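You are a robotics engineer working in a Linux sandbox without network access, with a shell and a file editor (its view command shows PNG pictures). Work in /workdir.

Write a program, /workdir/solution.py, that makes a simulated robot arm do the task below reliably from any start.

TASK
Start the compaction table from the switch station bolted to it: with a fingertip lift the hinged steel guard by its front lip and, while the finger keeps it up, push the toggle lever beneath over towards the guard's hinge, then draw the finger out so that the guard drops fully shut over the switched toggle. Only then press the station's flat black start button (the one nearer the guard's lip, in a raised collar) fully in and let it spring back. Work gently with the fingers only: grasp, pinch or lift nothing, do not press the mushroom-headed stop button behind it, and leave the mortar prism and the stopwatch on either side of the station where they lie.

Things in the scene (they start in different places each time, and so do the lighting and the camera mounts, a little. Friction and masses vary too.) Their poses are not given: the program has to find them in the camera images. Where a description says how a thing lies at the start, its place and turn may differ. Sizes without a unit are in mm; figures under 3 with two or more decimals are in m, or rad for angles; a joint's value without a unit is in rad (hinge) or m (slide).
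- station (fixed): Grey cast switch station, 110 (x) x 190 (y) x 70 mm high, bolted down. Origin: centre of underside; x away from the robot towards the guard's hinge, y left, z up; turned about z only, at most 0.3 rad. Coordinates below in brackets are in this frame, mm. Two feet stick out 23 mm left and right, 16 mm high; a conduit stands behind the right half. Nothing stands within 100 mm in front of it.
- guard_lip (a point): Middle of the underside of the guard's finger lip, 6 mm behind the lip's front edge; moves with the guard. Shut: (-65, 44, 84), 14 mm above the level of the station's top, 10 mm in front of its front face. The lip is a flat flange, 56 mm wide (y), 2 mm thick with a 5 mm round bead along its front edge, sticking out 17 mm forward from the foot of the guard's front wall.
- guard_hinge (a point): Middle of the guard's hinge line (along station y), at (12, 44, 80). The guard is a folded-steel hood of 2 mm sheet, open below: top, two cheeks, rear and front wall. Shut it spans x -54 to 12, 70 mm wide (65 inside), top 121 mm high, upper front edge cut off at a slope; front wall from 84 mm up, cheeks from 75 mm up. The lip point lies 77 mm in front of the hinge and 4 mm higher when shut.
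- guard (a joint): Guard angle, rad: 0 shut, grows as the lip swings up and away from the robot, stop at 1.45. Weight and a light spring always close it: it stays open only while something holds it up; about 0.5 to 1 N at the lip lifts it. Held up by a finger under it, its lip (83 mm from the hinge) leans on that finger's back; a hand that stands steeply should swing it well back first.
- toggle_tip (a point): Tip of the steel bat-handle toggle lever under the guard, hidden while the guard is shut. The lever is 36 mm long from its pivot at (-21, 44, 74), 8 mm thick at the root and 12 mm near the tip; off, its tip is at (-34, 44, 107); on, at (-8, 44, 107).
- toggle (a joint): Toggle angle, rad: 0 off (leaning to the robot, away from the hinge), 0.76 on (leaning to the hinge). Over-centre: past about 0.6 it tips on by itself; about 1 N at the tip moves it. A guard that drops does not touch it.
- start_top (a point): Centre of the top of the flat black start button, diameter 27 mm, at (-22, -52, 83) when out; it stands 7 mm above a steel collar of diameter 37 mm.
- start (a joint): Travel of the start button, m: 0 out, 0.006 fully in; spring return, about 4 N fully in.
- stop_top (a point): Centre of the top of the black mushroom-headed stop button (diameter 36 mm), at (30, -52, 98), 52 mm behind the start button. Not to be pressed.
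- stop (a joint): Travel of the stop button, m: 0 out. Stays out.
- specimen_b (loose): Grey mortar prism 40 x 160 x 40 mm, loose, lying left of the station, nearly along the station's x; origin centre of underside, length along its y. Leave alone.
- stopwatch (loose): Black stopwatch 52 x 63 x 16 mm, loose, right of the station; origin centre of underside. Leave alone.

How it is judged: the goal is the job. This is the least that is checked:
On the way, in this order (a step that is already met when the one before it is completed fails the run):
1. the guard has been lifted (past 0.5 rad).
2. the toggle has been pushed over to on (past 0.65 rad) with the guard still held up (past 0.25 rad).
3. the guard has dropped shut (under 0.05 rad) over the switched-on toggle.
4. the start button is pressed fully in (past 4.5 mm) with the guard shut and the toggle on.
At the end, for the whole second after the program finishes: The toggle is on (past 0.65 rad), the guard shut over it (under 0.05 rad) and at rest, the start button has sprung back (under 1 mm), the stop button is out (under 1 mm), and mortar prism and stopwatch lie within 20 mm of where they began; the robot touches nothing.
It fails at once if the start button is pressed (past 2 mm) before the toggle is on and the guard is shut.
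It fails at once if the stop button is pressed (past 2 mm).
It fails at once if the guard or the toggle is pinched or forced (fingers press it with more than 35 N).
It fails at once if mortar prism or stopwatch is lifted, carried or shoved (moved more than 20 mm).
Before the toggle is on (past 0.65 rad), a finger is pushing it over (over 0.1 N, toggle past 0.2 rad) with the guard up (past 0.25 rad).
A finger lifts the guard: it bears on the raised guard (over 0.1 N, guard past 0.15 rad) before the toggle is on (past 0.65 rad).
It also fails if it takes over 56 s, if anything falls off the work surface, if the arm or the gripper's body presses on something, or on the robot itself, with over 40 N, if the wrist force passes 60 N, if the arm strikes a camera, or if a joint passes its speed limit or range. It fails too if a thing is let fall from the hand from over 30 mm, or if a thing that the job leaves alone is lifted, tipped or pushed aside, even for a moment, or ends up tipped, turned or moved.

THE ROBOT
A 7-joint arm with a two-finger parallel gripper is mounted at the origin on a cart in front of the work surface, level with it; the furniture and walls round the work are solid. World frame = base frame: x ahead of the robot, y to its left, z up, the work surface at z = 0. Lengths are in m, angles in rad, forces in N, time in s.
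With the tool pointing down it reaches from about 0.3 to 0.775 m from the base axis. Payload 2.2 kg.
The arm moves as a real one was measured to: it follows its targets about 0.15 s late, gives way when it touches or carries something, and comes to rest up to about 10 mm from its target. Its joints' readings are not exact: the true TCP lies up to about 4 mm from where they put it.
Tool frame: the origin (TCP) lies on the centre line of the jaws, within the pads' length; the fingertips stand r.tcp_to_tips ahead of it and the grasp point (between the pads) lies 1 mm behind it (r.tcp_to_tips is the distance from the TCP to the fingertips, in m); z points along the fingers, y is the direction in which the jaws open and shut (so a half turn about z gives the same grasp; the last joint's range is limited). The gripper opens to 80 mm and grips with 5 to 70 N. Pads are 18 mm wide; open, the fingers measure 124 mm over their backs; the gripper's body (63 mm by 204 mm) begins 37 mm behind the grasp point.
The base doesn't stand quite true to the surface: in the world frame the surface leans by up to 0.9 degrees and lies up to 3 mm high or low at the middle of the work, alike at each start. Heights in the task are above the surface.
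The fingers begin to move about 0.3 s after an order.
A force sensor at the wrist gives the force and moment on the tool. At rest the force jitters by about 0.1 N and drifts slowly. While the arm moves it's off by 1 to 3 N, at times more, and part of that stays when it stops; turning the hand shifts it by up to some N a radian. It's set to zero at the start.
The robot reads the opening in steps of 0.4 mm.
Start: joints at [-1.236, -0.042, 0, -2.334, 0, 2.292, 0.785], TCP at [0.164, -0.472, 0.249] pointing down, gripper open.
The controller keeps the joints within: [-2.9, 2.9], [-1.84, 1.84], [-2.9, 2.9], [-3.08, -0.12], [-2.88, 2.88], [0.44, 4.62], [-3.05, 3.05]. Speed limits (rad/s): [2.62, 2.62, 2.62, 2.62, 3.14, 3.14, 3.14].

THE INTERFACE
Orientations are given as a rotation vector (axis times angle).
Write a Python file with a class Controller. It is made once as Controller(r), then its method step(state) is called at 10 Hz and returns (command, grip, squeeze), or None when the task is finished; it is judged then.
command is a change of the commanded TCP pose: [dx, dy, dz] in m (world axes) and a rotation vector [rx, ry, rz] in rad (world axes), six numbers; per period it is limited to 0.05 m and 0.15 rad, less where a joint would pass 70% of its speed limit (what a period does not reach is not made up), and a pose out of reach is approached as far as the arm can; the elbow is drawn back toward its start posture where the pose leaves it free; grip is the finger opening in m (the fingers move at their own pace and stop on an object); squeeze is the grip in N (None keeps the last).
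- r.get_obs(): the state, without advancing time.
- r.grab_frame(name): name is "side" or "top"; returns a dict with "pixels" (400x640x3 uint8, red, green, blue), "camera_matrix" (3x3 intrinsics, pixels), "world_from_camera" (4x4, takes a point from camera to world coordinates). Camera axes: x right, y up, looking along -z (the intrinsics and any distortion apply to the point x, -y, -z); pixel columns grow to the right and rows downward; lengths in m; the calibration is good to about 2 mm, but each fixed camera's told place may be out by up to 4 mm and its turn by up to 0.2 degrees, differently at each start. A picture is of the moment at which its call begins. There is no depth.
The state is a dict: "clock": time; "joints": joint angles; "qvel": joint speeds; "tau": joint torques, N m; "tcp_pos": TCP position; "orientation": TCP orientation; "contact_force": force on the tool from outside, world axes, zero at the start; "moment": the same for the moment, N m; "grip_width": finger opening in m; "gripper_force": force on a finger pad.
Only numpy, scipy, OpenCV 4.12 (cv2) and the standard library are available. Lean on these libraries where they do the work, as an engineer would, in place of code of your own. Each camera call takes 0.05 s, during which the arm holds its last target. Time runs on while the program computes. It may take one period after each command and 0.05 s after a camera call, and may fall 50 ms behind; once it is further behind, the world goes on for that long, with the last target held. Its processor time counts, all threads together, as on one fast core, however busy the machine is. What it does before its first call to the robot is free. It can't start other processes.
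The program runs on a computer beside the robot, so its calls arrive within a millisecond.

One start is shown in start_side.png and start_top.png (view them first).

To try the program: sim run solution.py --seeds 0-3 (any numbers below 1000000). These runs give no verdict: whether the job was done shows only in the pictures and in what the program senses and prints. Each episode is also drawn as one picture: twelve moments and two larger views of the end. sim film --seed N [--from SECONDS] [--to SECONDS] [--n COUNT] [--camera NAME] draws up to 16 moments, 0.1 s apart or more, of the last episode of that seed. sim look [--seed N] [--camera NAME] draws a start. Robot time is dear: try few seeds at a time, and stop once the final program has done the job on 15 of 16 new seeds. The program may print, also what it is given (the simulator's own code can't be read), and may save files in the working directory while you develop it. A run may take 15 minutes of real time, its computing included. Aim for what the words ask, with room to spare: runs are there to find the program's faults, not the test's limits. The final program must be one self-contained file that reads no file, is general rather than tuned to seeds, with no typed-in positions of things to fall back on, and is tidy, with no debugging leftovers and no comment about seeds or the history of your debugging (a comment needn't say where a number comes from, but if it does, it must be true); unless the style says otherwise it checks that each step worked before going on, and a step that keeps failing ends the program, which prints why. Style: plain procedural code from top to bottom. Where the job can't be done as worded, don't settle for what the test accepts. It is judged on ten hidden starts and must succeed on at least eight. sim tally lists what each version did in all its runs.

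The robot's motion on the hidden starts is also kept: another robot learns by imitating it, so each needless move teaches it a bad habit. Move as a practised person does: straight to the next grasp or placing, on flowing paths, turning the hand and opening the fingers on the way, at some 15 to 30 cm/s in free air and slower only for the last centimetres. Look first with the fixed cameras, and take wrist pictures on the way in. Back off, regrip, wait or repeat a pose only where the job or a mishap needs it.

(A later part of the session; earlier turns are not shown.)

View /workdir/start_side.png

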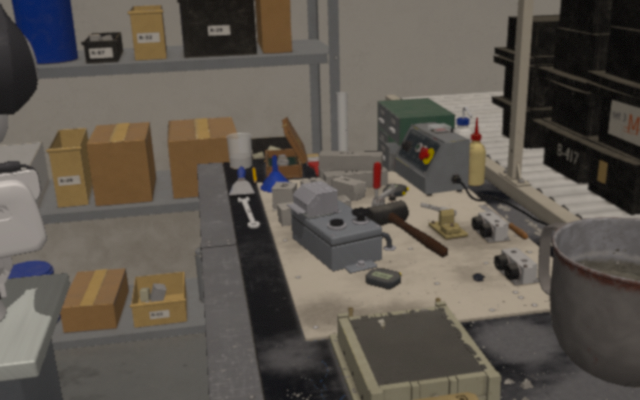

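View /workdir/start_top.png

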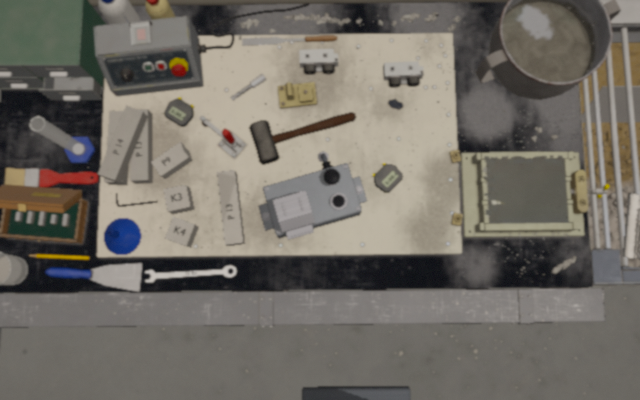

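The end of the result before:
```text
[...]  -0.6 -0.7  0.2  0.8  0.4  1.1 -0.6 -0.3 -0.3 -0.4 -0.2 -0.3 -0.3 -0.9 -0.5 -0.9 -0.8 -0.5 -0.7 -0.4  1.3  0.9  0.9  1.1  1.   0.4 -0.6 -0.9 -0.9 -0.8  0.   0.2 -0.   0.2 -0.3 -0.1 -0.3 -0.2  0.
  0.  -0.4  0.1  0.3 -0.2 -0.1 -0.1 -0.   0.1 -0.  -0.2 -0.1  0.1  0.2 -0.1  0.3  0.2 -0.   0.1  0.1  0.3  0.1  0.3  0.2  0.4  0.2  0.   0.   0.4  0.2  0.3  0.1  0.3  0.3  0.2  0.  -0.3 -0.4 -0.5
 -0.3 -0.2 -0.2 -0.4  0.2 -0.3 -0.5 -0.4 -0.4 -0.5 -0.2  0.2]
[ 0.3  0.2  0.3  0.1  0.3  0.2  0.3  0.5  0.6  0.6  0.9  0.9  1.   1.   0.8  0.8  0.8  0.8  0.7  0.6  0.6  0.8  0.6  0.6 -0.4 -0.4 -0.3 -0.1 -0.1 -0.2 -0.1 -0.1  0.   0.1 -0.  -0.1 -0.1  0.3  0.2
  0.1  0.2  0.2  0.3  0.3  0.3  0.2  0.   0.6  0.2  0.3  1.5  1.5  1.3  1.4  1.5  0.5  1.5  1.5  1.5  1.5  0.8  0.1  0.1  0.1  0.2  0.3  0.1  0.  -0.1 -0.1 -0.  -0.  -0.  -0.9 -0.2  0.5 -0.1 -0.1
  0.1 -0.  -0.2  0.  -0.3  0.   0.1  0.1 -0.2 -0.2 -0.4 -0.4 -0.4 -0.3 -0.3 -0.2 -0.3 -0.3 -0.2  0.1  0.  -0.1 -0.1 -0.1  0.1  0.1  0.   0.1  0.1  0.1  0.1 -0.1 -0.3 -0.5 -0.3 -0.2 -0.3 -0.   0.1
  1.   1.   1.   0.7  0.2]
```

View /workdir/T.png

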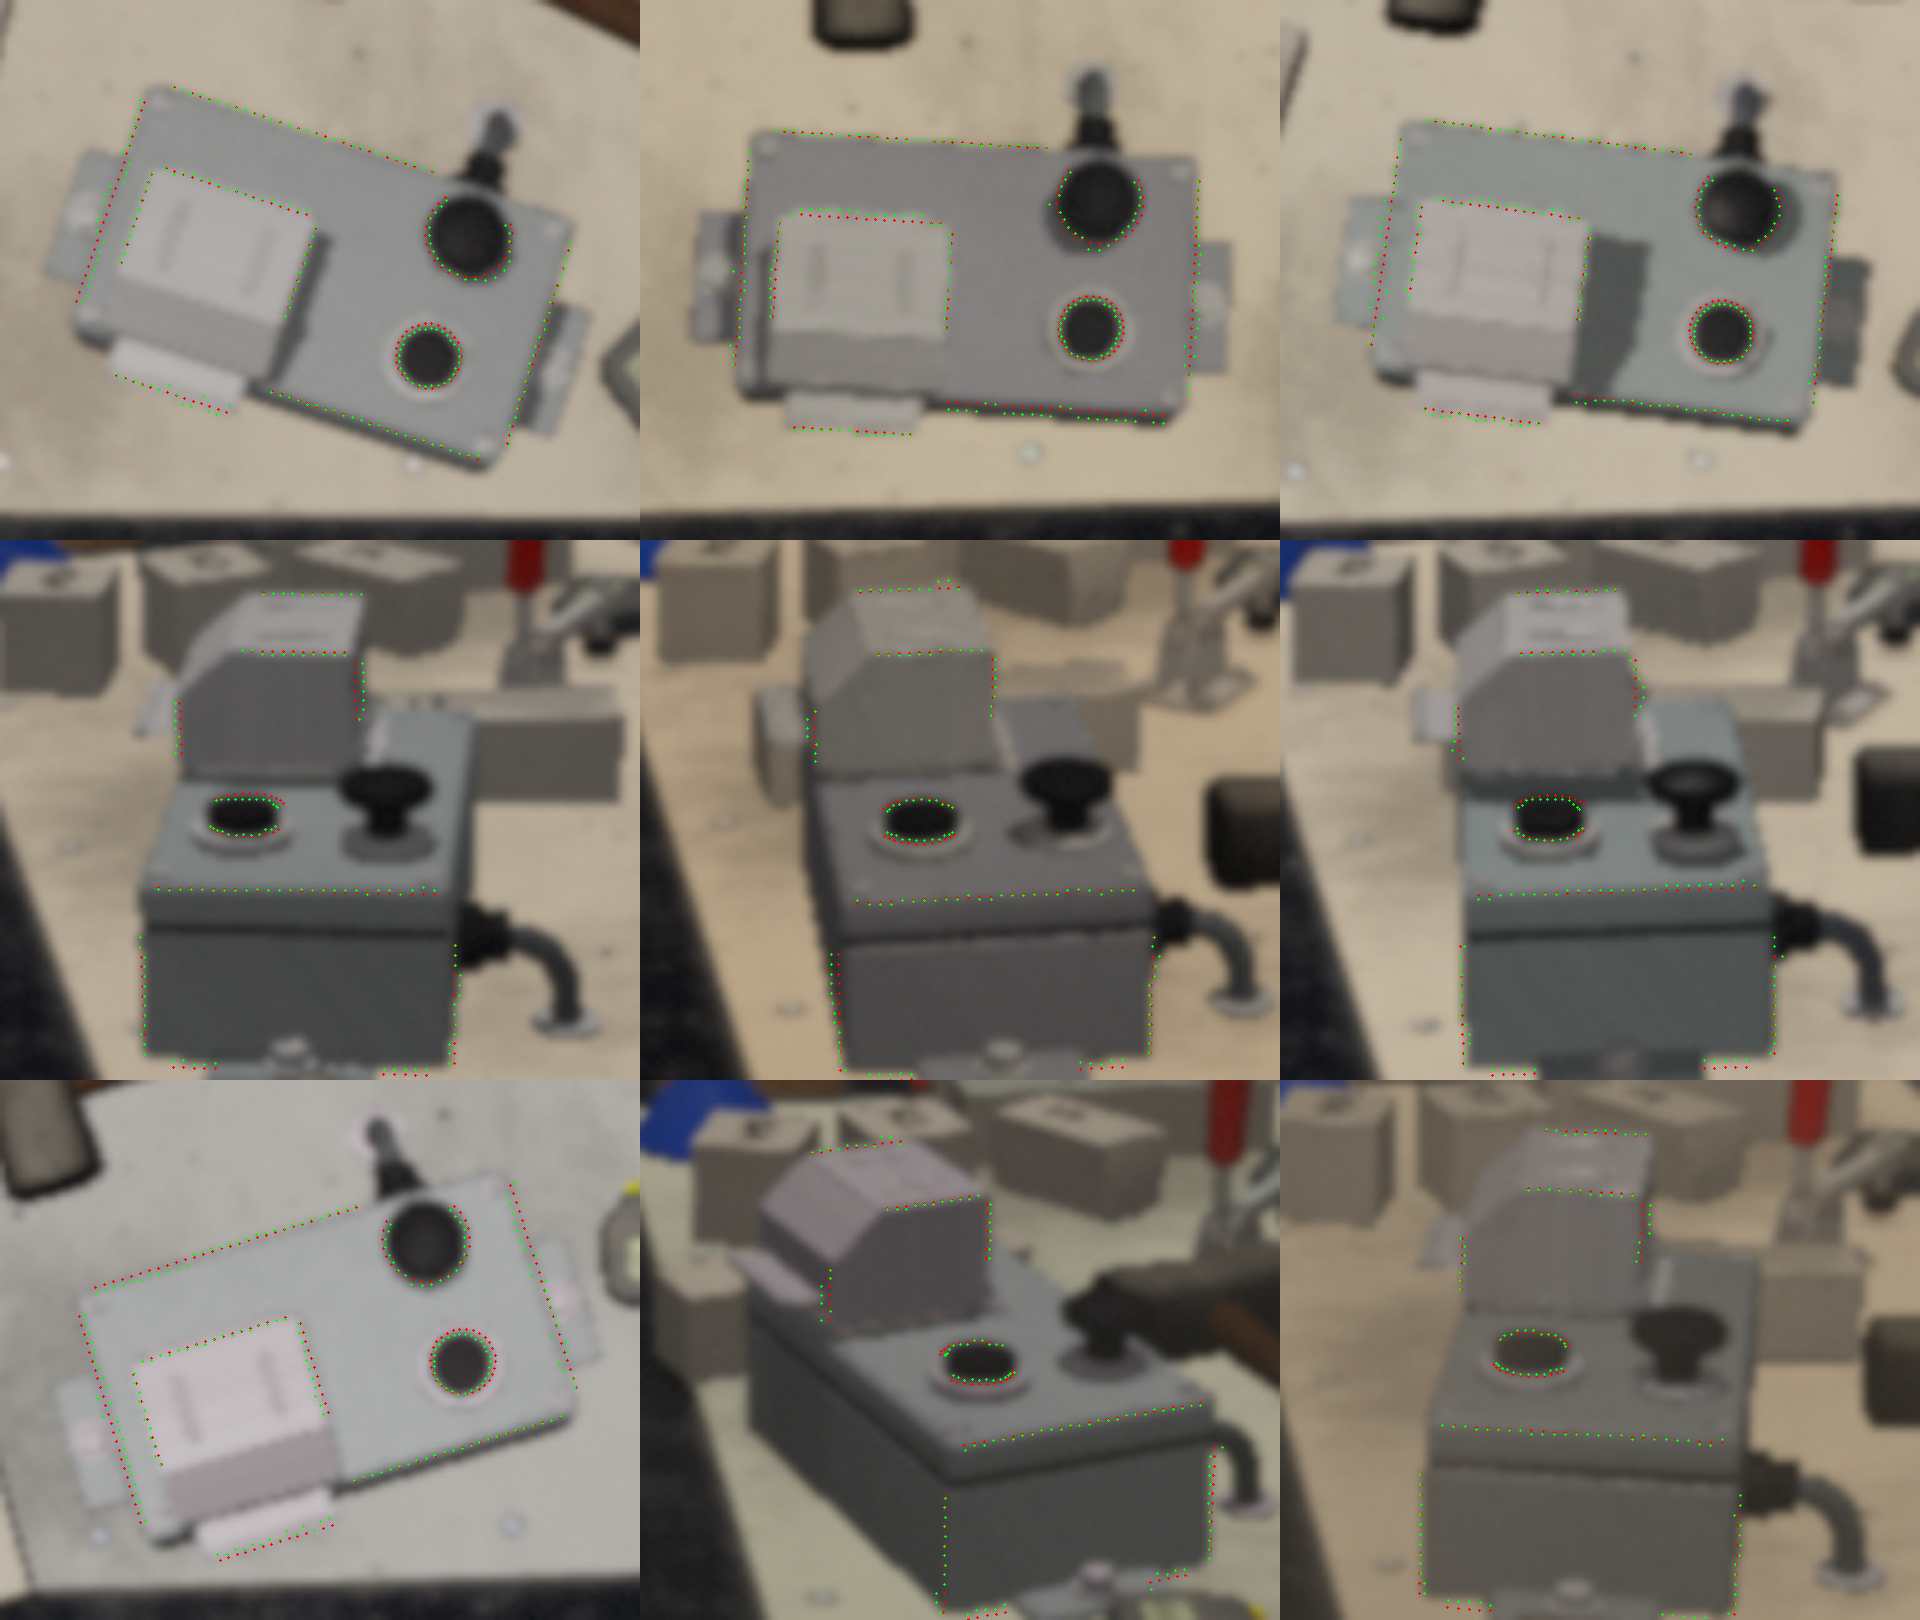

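```bash
cd /workdir; python3 - <<'E'
import re
s=open('vis.py').read()
s=s.replace('''    disc, ring = r<0.012, (r>0.015)&(r<0.024)
    k = (ring/ring.sum()-disc/disc.sum()).astype(np.float32)
    resp = cv2.filter2D(grey,-1,k)
''','''    disc, ring = r<0.010, (r>0.016)&(r<0.020)
    resp = cv2.erode(grey,ring.astype(np.uint8))-cv2.dilate(grey,disc.astype(np.uint8))
''').replace("resp>0.2","resp>0.05").replace("[:25,","[:12,").replace("print(np.round(p,4),","print(len(c)//25,[k[3] for k in sorted(c,key=lambda t:-t[2])].index(b[3])//25,np.round(p,4),")
open('vis.py','w').write(s)
E
python3 vis.py | head -12
cat > kin.py <<'E'
import numpy as np
from scipy.spatial.transform import Rotation as R
from scipy.optimize import least_squares
a=[0,0,0,.0825,-.0825,0,.088];d=[.333,0,.316,0,.384,0,0];al=np.array([0,-1,1,1,-1,1,1])*np.pi/2
def fk(q):
    T=np.eye(4);P=[]
    for i in range(7):
        A=np.eye(4);A[:3,:3]=R.from_euler('XZ',[al[i],q[i]]).as_matrix();A[:3,3]=[a[i],-d[i]*np.sin(al[i]),d[i]*np.cos(al[i])];T=T@A;P.append(T[:3,3])
    A=np.eye(4);A[:3,:3]=R.from_euler('z',-np.pi/4).as_matrix();A[2,3]=.2104
    return T@A,P
q0=np.array([-1.236,-.042,0,-2.334,0,2.292,.785]);print(fk(q0)[0].round(3))
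for th in(25,30,35):
  for yaw in(-.3,0,.3):
    Rt=R.from_euler('ZYX',[yaw,-np.radians(90-th),np.pi]);p=R.from_euler('z',yaw).apply([-.08,.044,.07])+[.64,.07,0]
    f=lambda q:np.r_[fk(q)[0][:3,3]-p,(R.from_matrix(fk(q)[0][:3,:3])*Rt.inv()).as_rotvec(),1e-3*(q-q0)[1:]]
    q=least_squares(f,[.2,.6,0,-2.3,0,4,.78]).x;print(th,yaw,q.round(2),fk(q)[1][5].round(3))
E
python3 kin.py
```

```text
2 0 [ 0.656   0.0579 -0.     -0.3167] 22.7 12.3 0.85 [-3.   0.   7.7  0. ] 24.1 0.06
2 0 [ 0.6463  0.049  -0.     -0.0815] 24.2 14.3 0.66 [5.2 0.  4.1 0. ] 23.2 0.05
[[ 0.329 -0.944 -0.     0.164]
 [-0.944 -0.329  0.    -0.472]
 [-0.     0.    -1.     0.25 ]
 [ 0.     0.     0.     1.   ]]
25 -0.3 [ 1.01  1.01 -0.48 -2.2   0.86  3.96  1.09] [0.353 0.177 0.083]
25 0 [ 0.49  0.9  -0.16 -2.34  0.31  4.32  0.95] [0.333 0.1   0.08 ]
25 0.3 [-0.04  0.89  0.11 -2.38 -0.22  4.38  0.66] [0.33  0.032 0.08 ]
30 -0.3 [ 1.01  0.95 -0.49 -2.24  0.82  3.87  1.08] [0.355 0.177 0.102]
30 0 [ 0.48  0.83 -0.16 -2.37  0.29  4.21  0.94] [0.334 0.101 0.1  ]
30 0.3 [-0.04  0.82  0.11 -2.42 -0.21  4.26  0.67] [0.332 0.031 0.099]
35 -0.3 [ 1.01  0.9  -0.51 -2.26  0.77  3.77  1.08] [0.358 0.176 0.122]
35 0 [ 0.47  0.77 -0.16 -2.4   0.28  4.09  0.92] [0.338 0.102 0.119]
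35 0.3 [-0.03  0.76  0.11 -2.45 -0.2   4.14  0.68] [0.335 0.031 0.119]
Traceback (most recent call last):
  File "/workdir/vis.py", line 95, in <module>
    c=candidates(d['top']);b=c[0];o=[k for k in c if k[3]!=b[3]][0]
                                    ~~~~~~~~~~~~~~~~~~~~~~~~~~~~^^^
IndexError: list index out of range
```

```bash
cd /workdir; sed -i 's/o=\[k for k in c if k\[3\]!=b\[3\]\]\[0\]/o=([k for k in c if k[3]!=b[3]]+[[0]])[0]/' vis.py; python3 vis.py | head -12
python3 - <<'E'
s=open('vis.py').read().split('if __name__')[0]
s+='''
import pickle,time
def hand(pose,pitch): return Rotation.from_euler("ZYX",[pose[3],pitch-np.pi/2,np.pi])
def job(r):
    log=[];fr=[]
    top=r.grab_frame("top");side=r.grab_frame("side");fr.append((r.get_obs(),top,side))
    pose=refine(top,EDGES['top'],candidates(top)[0][1],[0,1,3],[2,1.5,1.5])[0];pose[2]=.005
    st=r.get_obs();P=st['tcp_pos'].copy();Q=Rotation.from_rotvec(st['orientation'])
    def go(p,q,T,arc=False):
        nonlocal P,Q,st
        p0,q0=P.copy(),Q;n=int(T*10)
        for k in range(1,n+1):
            u=k/n;u=u*u*(3-2*u)
            pp=p0+(p-p0)*u;qq=Rotation.from_rotvec((q*q0.inv()).as_rotvec()*u)*q0
            if arc: pp[:2]*=(np.hypot(*p0[:2])*(1-u)+u*np.hypot(*p[:2]))/np.hypot(*pp[:2]); pp[2]=p0[2]+(p-p0)[2]*u*u
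            c=np.r_[pp-P,(qq*Q.inv()).as_rotvec()];P,Q=pp,qq
            st=yield c,.004,None
            log.append((st,P.copy(),Q.as_rotvec()))
    def snap(): fr.append((r.get_obs(),r.grab_frame("top"),r.grab_frame("side")))
    q=hand(pose,np.radians(30))
    W=lambda *a:to_world(pose,np.array(a)*MM)
    yield from go(W(-110,44,75),q,4,True)
    yield from go(P,Q,1);snap()
    yield from go(W(-90,44,70),q,1)
    yield from go(P,Q,.6);snap()
    yield from go(W(-90,44,110),q,1.5)
    yield from go(P,Q,.6);snap()
    q=Rotation.from_euler("ZYX",[pose[3]+.6,-.6,np.pi])
    yield from go(W(-25,-55,125),q,2)
    yield from go(P,Q,.6);snap()
    pickle.dump((pose,log,fr),open('data/m%d.pkl'%time.time_ns(),'wb'))
class Controller:
    def __init__(s,r): s.g=job(r);s.first=True
    def step(s,st):
        try:
            if s.first: s.first=False;return next(s.g)
            return s.g.send(st)
        except StopIteration: return None
'''
open('probe2.py','w').write(s)
E
sim run probe2.py --seeds 0-1
```

```text
2 0 [ 0.656   0.0579 -0.     -0.3167] 22.7 12.3 0.85 [-3.   0.   7.7  0. ] 24.1 0.06
2 0 [ 0.6463  0.049  -0.     -0.0815] 24.2 14.3 0.66 [5.2 0.  4.1 0. ] 23.2 0.05
1 0 [ 0.6581  0.0587 -0.     -0.1591] 23.0 0 0.68 [-5.3  0.  11.7  0. ] 23.4 0.05
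1 0 [ 0.643   0.0403 -0.      0.0435] 23.5 0 0.54 [-1.8  0.   6.   0. ] 21.9 0.05
2 0 [ 0.6465  0.1003 -0.     -0.0942] 24.3 9.4 0.55 [-3.5  0.  10.2  0. ] 24.0 0.05
2 0 [ 0.6425  0.0958 -0.      0.27  ] 21.8 11.6 0.8 [0.5 0.  6.8 0. ] 21.4 0.05
3 0 [ 0.6566  0.0567 -0.      0.0064] 22.8 11.5 0.52 [-1.   0.  10.5  0. ] 23.2 0.06
1 0 [ 0.6469  0.0286 -0.      0.0066] 23.2 0 0.64 [-7.1  0.   8.6  0. ] 23.2 0.05
1 0 [ 0.6635  0.0808 -0.      0.1588] 23.9 0 0.49 [-12.4   0.    7.9   0. ] 21.6 0.05
6 0 [ 0.6337  0.1035 -0.      0.0725] 24.1 13.7 0.54 [1.  0.  5.1 0. ] 21.8 0.08
1 0 [ 0.6629  0.0631 -0.     -0.2732] 23.3 0 0.52 [-3.3  0.  10.7  0. ] 21.1 0.05
3 0 [ 0.6603  0.0419 -0.     -0.2525] 23.6 14.2 0.51 [ 3.6  0.  12.6  0. ] 19.0 0.06
seed 0: ran (13.1 s)
  peaks (forces smoothed over 0.04 s; joint_speed as a share of its limit): {'wrist_N': 1.5, 'joint_speed': 0.7}
seed 1: ran (13.1 s)
  peaks (forces smoothed over 0.04 s; joint_speed as a share of its limit): {'wrist_N': 1.41, 'joint_speed': 0.68}
seed 0 drawn, picture: /workdir/pics/film_14_0.png
seed 1 drawn, picture: /workdir/pics/film_14_1.png
2 run
```

```bash
cd /workdir; cat > ana.py <<'E'
from vis import *
import glob,pickle
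np.set_printoptions(linewidth=200,precision=1,suppress=True)
rows=[]
for f in sorted(glob.glob('data/m*.pkl')):
    pose,log,fr=pickle.load(open(f,'rb'))
    if not rows:
      for st,P,Q in log[::2]:
        print(round(st['clock'],2),P*1e3,(st['tcp_pos']-P)*1e3,np.degrees((Rotation.from_rotvec(st['orientation'])*Rotation.from_rotvec(Q).inv()).as_rotvec()),st['contact_force'],st['joints'],st['grip_width'])
    for j,n in((1,'top'),(2,'side')):
      L=[]
      for k in (1,2,4):
        o=fr[k][0];F=fr[k][j];cc=project(F,o['tcp_pos']).astype(int)-[64,54]
        im=cv2.resize(F['pixels'][cc[1]:cc[1]+108,cc[0]:cc[0]+128,::-1],None,fx=5,fy=5,interpolation=cv2.INTER_CUBIC)
        pts=np.array([[x,y,8] for x in(-9,9) for y in(-9,9)]+[[x,y,-38] for x in(-20,20) for y in(-102,102)])*MM
        for u in project(F,Rotation.from_rotvec(o['orientation']).apply(pts)+o['tcp_pos']): cv2.circle(im,tuple(((u-cc+.5)*5).astype(int)),2,(0,0,255),-1)
        L.append(im)
      rows.append(np.hstack(L))
cv2.imwrite('T.png',np.vstack(rows))
E
python3 ana.py
```

View /workdir/T.png

View /workdir/pics/film_14_0.png

```text
0.2 [ 164.9 -470.9  248.3] [-1.  -0.2  0. ] [ 0.1  0.1 -0.1] [-0.1 -0.1 -0.2] [-1.2 -0.   0.  -2.3  0.   2.3  0.8] 0.080514
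0.4 [ 172.5 -468.9  248.3] [-7.8 -1.9  0. ] [ 0.6  0.8 -0.9] [-0.1 -0.2  0.3] [-1.2 -0.   0.  -2.3  0.   2.3  0.8] 0.080514
0.6 [ 187.4 -464.6  248. ] [-14.   -3.2   0.2] [ 1.6  2.1 -1.5] [-0.3  0.2  0.1] [-1.2 -0.   0.  -2.3  0.   2.3  0.8] 0.064638
0.8 [ 209.4 -457.3  247.2] [-17.7  -6.1  -0.6] [ 2.2  2.9 -2.4] [-0.4 -0.6  0.3] [-1.2 -0.   0.  -2.3  0.   2.3  0.8] 0.044982
1.0 [ 238.4 -445.6  245.5] [-21.6 -10.4  -1.7] [ 2.7  3.4 -2.9] [-0.1 -0.5  1.3] [-1.2 -0.   0.  -2.4  0.1  2.4  0.8] 0.024948
1.2 [ 274.  -428.1  242.5] [-24.8 -15.2  -1.9] [ 3.1  3.7 -3.3] [-0.2 -0.  -0.7] [-1.1 -0.   0.1 -2.4  0.1  2.4  0.7] 0.006048
1.4 [ 315.2 -402.8  237.9] [-27.4 -20.2  -0.8] [ 3.5  3.9 -3.5] [ 0.9  0.8 -0.3] [-1.1 -0.   0.1 -2.4  0.2  2.5  0.7] 0.004158
1.6 [ 359.7 -368.4  231.5] [-28.7 -25.5   0.6] [ 3.7  4.1 -3.5] [-1.3  2.6 -1.6] [-1.  -0.1  0.1 -2.5  0.2  2.6  0.7] 0.004158
1.8 [ 404.6 -324.4  222.9] [-29.1 -29.7   4.1] [ 3.9  4.1 -3.5] [-1.2  1.7  2.6] [-0.9 -0.1  0.2 -2.5  0.3  2.8  0.7] 0.004158
2.0 [ 446.  -272.   212.3] [-28.2 -32.4   8.9] [ 4.1  4.  -3.4] [-0.   1.  -0.3] [-0.8 -0.   0.2 -2.6  0.4  2.9  0.6] 0.004158
2.2 [ 480.7 -214.2  199.7] [-24.  -34.8  11.3] [ 4.4  3.7 -3.2] [ 1.8  3.2 -1.5] [-0.7  0.   0.3 -2.6  0.6  3.1  0.5] 0.004158
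2.4 [ 506.8 -155.1  185.3] [-30.6 -51.1  14. ] [ 4.4  4.7 -4.2] [0.5 1.2 2.5] [-0.8  0.1  0.5 -2.6  0.9  3.2  0.2] 0.004158
2.6 [524.4 -98.9 169.7] [-43.2 -82.4   9.7] [ 4.3  8.3 -5.7] [-1.5  1.   0.9] [-1.   0.2  0.8 -2.6  1.   3.4  0.1] 0.004158
2.8 [535.  -48.3 153.2] [-35.4 -87.4  12.2] [ 4.1  8.8 -5.5] [-0.4  0.9  3. ] [-1.1  0.3  1.  -2.6  0.9  3.6  0.1] 0.004158
3.0 [540.3  -4.9 136.6] [-29.7 -82.6  14.5] [ 4.4  8.3 -5.3] [-1.9  1.1  0.7] [-1.   0.5  1.  -2.6  0.8  3.8  0.2] 0.004158
3.2 [542.4  30.8 120.7] [-28.5 -75.9  12.2] [ 4.3  8.4 -5.1] [ 1.3  1.8 -1.2] [-0.8  0.6  0.9 -2.6  0.6  4.   0.3] 0.004158
3.4 [542.5  58.9 106.2] [-30.3 -70.8   9.4] [ 3.8  8.4 -4.9] [-0.3  1.1  0.8] [-0.6  0.6  0.8 -2.6  0.6  4.1  0.4] 0.004158
3.6 [541.8  79.8  94.2] [-29.8 -66.8   7.5] [ 3.3  8.2 -4.7] [-0.8  1.7 -1.1] [-0.5  0.7  0.6 -2.6  0.5  4.2  0.4] 0.004158
3.8 [540.9  93.8  85.4] [-29.1 -62.8   4.4] [ 2.6  7.8 -4.5] [0.1 1.6 0.7] [-0.3  0.7  0.5 -2.6  0.5  4.2  0.5] 0.004158
4.0 [540.4 100.9  80.6] [-28.7 -58.6   0.8] [ 1.9  7.2 -4.1] [-1.3  2.2 -0. ] [-0.2  0.7  0.4 -2.6  0.4  4.3  0.5] 0.004158
4.2 [540.3 101.9  80. ] [-27.9 -54.9  -2.6] [ 1.3  6.5 -3.7] [-1.   1.6  0.8] [-0.1  0.7  0.4 -2.5  0.4  4.3  0.6] 0.004158
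4.4 [540.3 101.9  80. ] [-26.9 -55.3  -5.1] [ 1.   6.  -3.8] [-1.1  1.8  1.2] [-0.1  0.7  0.3 -2.5  0.4  4.3  0.6] 0.004158
4.6 [540.3 101.9  80. ] [-26.3 -55.8  -6.7] [ 0.8  5.6 -4. ] [-0.5  1.6  0.7] [-0.   0.7  0.2 -2.5  0.4  4.3  0.7] 0.004158
4.8 [540.3 101.9  80. ] [-25.7 -55.9  -6.7] [ 0.7  5.1 -4.1] [-0.8  2.   0.9] [ 0.1  0.7  0.2 -2.5  0.4  4.3  0.7] 0.004158
5.0 [540.3 101.9  80. ] [-24.7 -56.   -5.4] [ 0.6  4.5 -4.1] [-1.2  1.4  1. ] [ 0.1  0.7  0.1 -2.5  0.4  4.3  0.7] 0.004158
5.3 [540.9 101.8  79.9] [-24.4 -55.8  -4.2] [ 0.4  3.9 -4.1] [-1.   1.7  0.7] [ 0.2  0.7  0.1 -2.5  0.4  4.3  0.8] 0.004158
5.5 [544.6 101.5  78.9] [-27.5 -56.1  -2.8] [ 0.4  3.6 -4.1] [-1.   1.5  0.8] [ 0.2  0.7  0.1 -2.5  0.4  4.3  0.8] 0.004158
5.7 [550.3 101.   77.5] [-30.4 -56.4  -2. ] [ 0.4  3.7 -4.1] [-1.3  1.7  0.2] [ 0.2  0.7  0.  -2.5  0.4  4.2  0.8] 0.004158
5.9 [555.9 100.6  76.1] [-30.2 -56.2  -0.6] [ 0.5  3.8 -4.1] [-1.3  2.1  0.6] [ 0.2  0.7  0.  -2.5  0.4  4.2  0.8] 0.004158
6.1 [559.7 100.3  75.1] [-28.7 -56.3   0.5] [ 0.5  3.9 -4. ] [-1.1  2.   1. ] [ 0.3  0.7 -0.  -2.5  0.4  4.2  0.9] 0.004158
6.3 [560.2 100.2  75. ] [-26.5 -56.4   0.7] [ 0.5  3.9 -4. ] [-0.8  1.7  0.5] [ 0.3  0.7 -0.1 -2.5  0.4  4.2  0.9] 0.004158
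6.5 [560.2 100.2  75. ] [-25.8 -56.2   1. ] [ 0.6  3.9 -4. ] [-1.1  1.7  0.6] [ 0.3  0.7 -0.1 -2.5  0.4  4.2  0.9] 0.004158
6.7 [560.2 100.2  75. ] [-25.2 -56.    1.4] [ 0.6  3.9 -4. ] [-1.3  1.5  0.8] [ 0.3  0.7 -0.1 -2.5  0.3  4.2  0.9] 0.004158
7.0 [560.2 100.2  75.5] [-24.5 -55.8   1.4] [ 0.6  3.8 -4. ] [-1.1  1.9  0.6] [ 0.3  0.7 -0.1 -2.5  0.3  4.2  0.9] 0.004158
7.2 [560.2 100.2  79.2] [-24.1 -55.9  -1.6] [ 0.6  3.7 -4. ] [-1.3  1.8  0.5] [ 0.3  0.7 -0.1 -2.5  0.3  4.2  0.9] 0.004158
7.4 [560.2 100.2  85.4] [-23.3 -56.2  -6.5] [ 0.5  3.5 -4. ] [-1.   1.5  0.7] [ 0.4  0.7 -0.1 -2.5  0.3  4.2  0.9] 0.004158
7.6 [560.2 100.2  93. ] [-21.3 -56.1  -9.9] [ 0.3  3.  -4. ] [-1.   1.9  0.4] [ 0.4  0.7 -0.1 -2.5  0.3  4.2  0.9] 0.004158
7.8 [560.2 100.2 100.9] [-19.2 -55.8  -9.6] [ 0.3  2.7 -4. ] [-1.6  1.5  1.7] [ 0.4  0.7 -0.2 -2.5  0.3  4.2  0.9] 0.004158
8.0 [560.2 100.2 108. ] [-19.1 -55.7  -8.4] [ 0.4  2.6 -4. ] [-1.3  2.1  1.2] [ 0.4  0.7 -0.2 -2.5  0.3  4.2  0.9] 0.004158
8.2 [560.2 100.2 113.1] [-19.5 -55.7  -6.7] [ 0.5  2.7 -4. ] [-0.8  2.6  0.2] [ 0.4  0.7 -0.2 -2.5  0.3  4.1  0.9] 0.004158
8.4 [560.2 100.2 115. ] [-19.9 -55.7  -4.3] [ 0.5  2.8 -4. ] [-0.7  1.7  1.1] [ 0.4  0.6 -0.2 -2.5  0.3  4.1  0.9] 0.004158
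8.6 [560.2 100.2 115. ] [-20.5 -55.8  -3. ] [ 0.5  3.  -4. ] [-1.3  2.2  0.5] [ 0.4  0.6 -0.2 -2.5  0.3  4.1  0.9] 0.004158
8.8 [560.2 100.2 115. ] [-20.8 -55.9  -3.1] [ 0.4  3.  -4. ] [-1.2  1.8  0.4] [ 0.4  0.6 -0.2 -2.5  0.3  4.1  0.9] 0.004158
9.0 [560.2 100.2 115. ] [-20.8 -55.9  -3. ] [ 0.3  3.  -4. ] [-1.   1.7  0.8] [ 0.4  0.6 -0.2 -2.5  0.3  4.1  0.9] 0.004158
9.3 [561.8  97.3 115.4] [-22.2 -53.2  -3.6] [ 0.4  2.4 -4.8] [-0.9  2.2  0.8] [ 0.4  0.6 -0.2 -2.5  0.3  4.1  0.9] 0.004158
9.5 [566.1  89.4 116.6] [-23.8 -47.9  -5. ] [ 0.2  1.2 -6.2] [-1.3  2.2 -0. ] [ 0.4  0.6 -0.2 -2.5  0.3  4.1  0.9] 0.004158
9.7 [572.5  77.8 118.2] [-24.2 -44.8  -5.6] [ 0.3  0.3 -7.7] [-0.5  1.8  1.2] [ 0.4  0.6 -0.2 -2.5  0.2  4.1  0.9] 0.004158
9.9 [580.2  63.6 120.3] [-26.3 -44.5  -6.3] [ 0.6 -0.1 -9. ] [-1.2  1.5  0.4] [ 0.3  0.6 -0.3 -2.5  0.   4.   0.9] 0.004158
10.1 [588.6  48.2 122.5] [-27.7 -44.9  -5.7] [ 0.2 -0.2 -9.6] [0.6 1.8 0.6] [ 0.2  0.5 -0.3 -2.5 -0.2  3.9  0.9] 0.004158
10.3 [597.   32.9 124.7] [-28.2 -43.5  -5.8] [-0.7 -0.1 -9. ] [1.1 0.5 1.1] [ 0.1  0.5 -0.2 -2.5 -0.4  3.8  0.9] 0.004158
10.5 [604.7  18.7 126.8] [-29.4 -40.4  -6.7] [-1.1  0.4 -8.1] [0.3 1.2 0.4] [-0.2  0.5 -0.1 -2.4 -0.7  3.6  1. ] 0.004158
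10.7 [611.    7.1 128.4] [-35.7 -38.3  -8.9] [-2.2  1.9 -7.4] [-0.6  1.5  2.3] [-0.5  0.5  0.2 -2.3 -1.   3.4  1.2] 0.004158
10.9 [615.4  -0.8 129.6] [-42.  -39.3 -16.5] [-3.3  3.4 -8. ] [-0.7  2.7  0.3] [-0.8  0.5  0.5 -2.3 -1.1  3.2  1.1] 0.004158
11.1 [616.9  -3.7 130. ] [-33.1 -47.5  -8.8] [-2.9  2.7 -6.8] [-0.5  1.2  1.6] [-1.   0.6  0.7 -2.3 -1.1  3.1  1. ] 0.004158
11.3 [616.9  -3.7 130. ] [-28.7 -48.8  -5.8] [-2.4  2.6 -5.7] [-0.7  2.5  0.6] [-1.1  0.6  0.8 -2.3 -1.   3.1  0.9] 0.004158
11.5 [616.9  -3.7 130. ] [-27.8 -47.4  -6.6] [-2.   2.9 -5.4] [-0.6  1.8  0.4] [-1.   0.6  0.8 -2.3 -0.9  3.1  0.8] 0.004158
11.7 [616.9  -3.7 130. ] [-27.1 -45.4  -8.2] [-1.6  3.3 -5.1] [-0.8  1.8  0.3] [-1.   0.6  0.8 -2.3 -0.9  3.1  0.8] 0.004158
```

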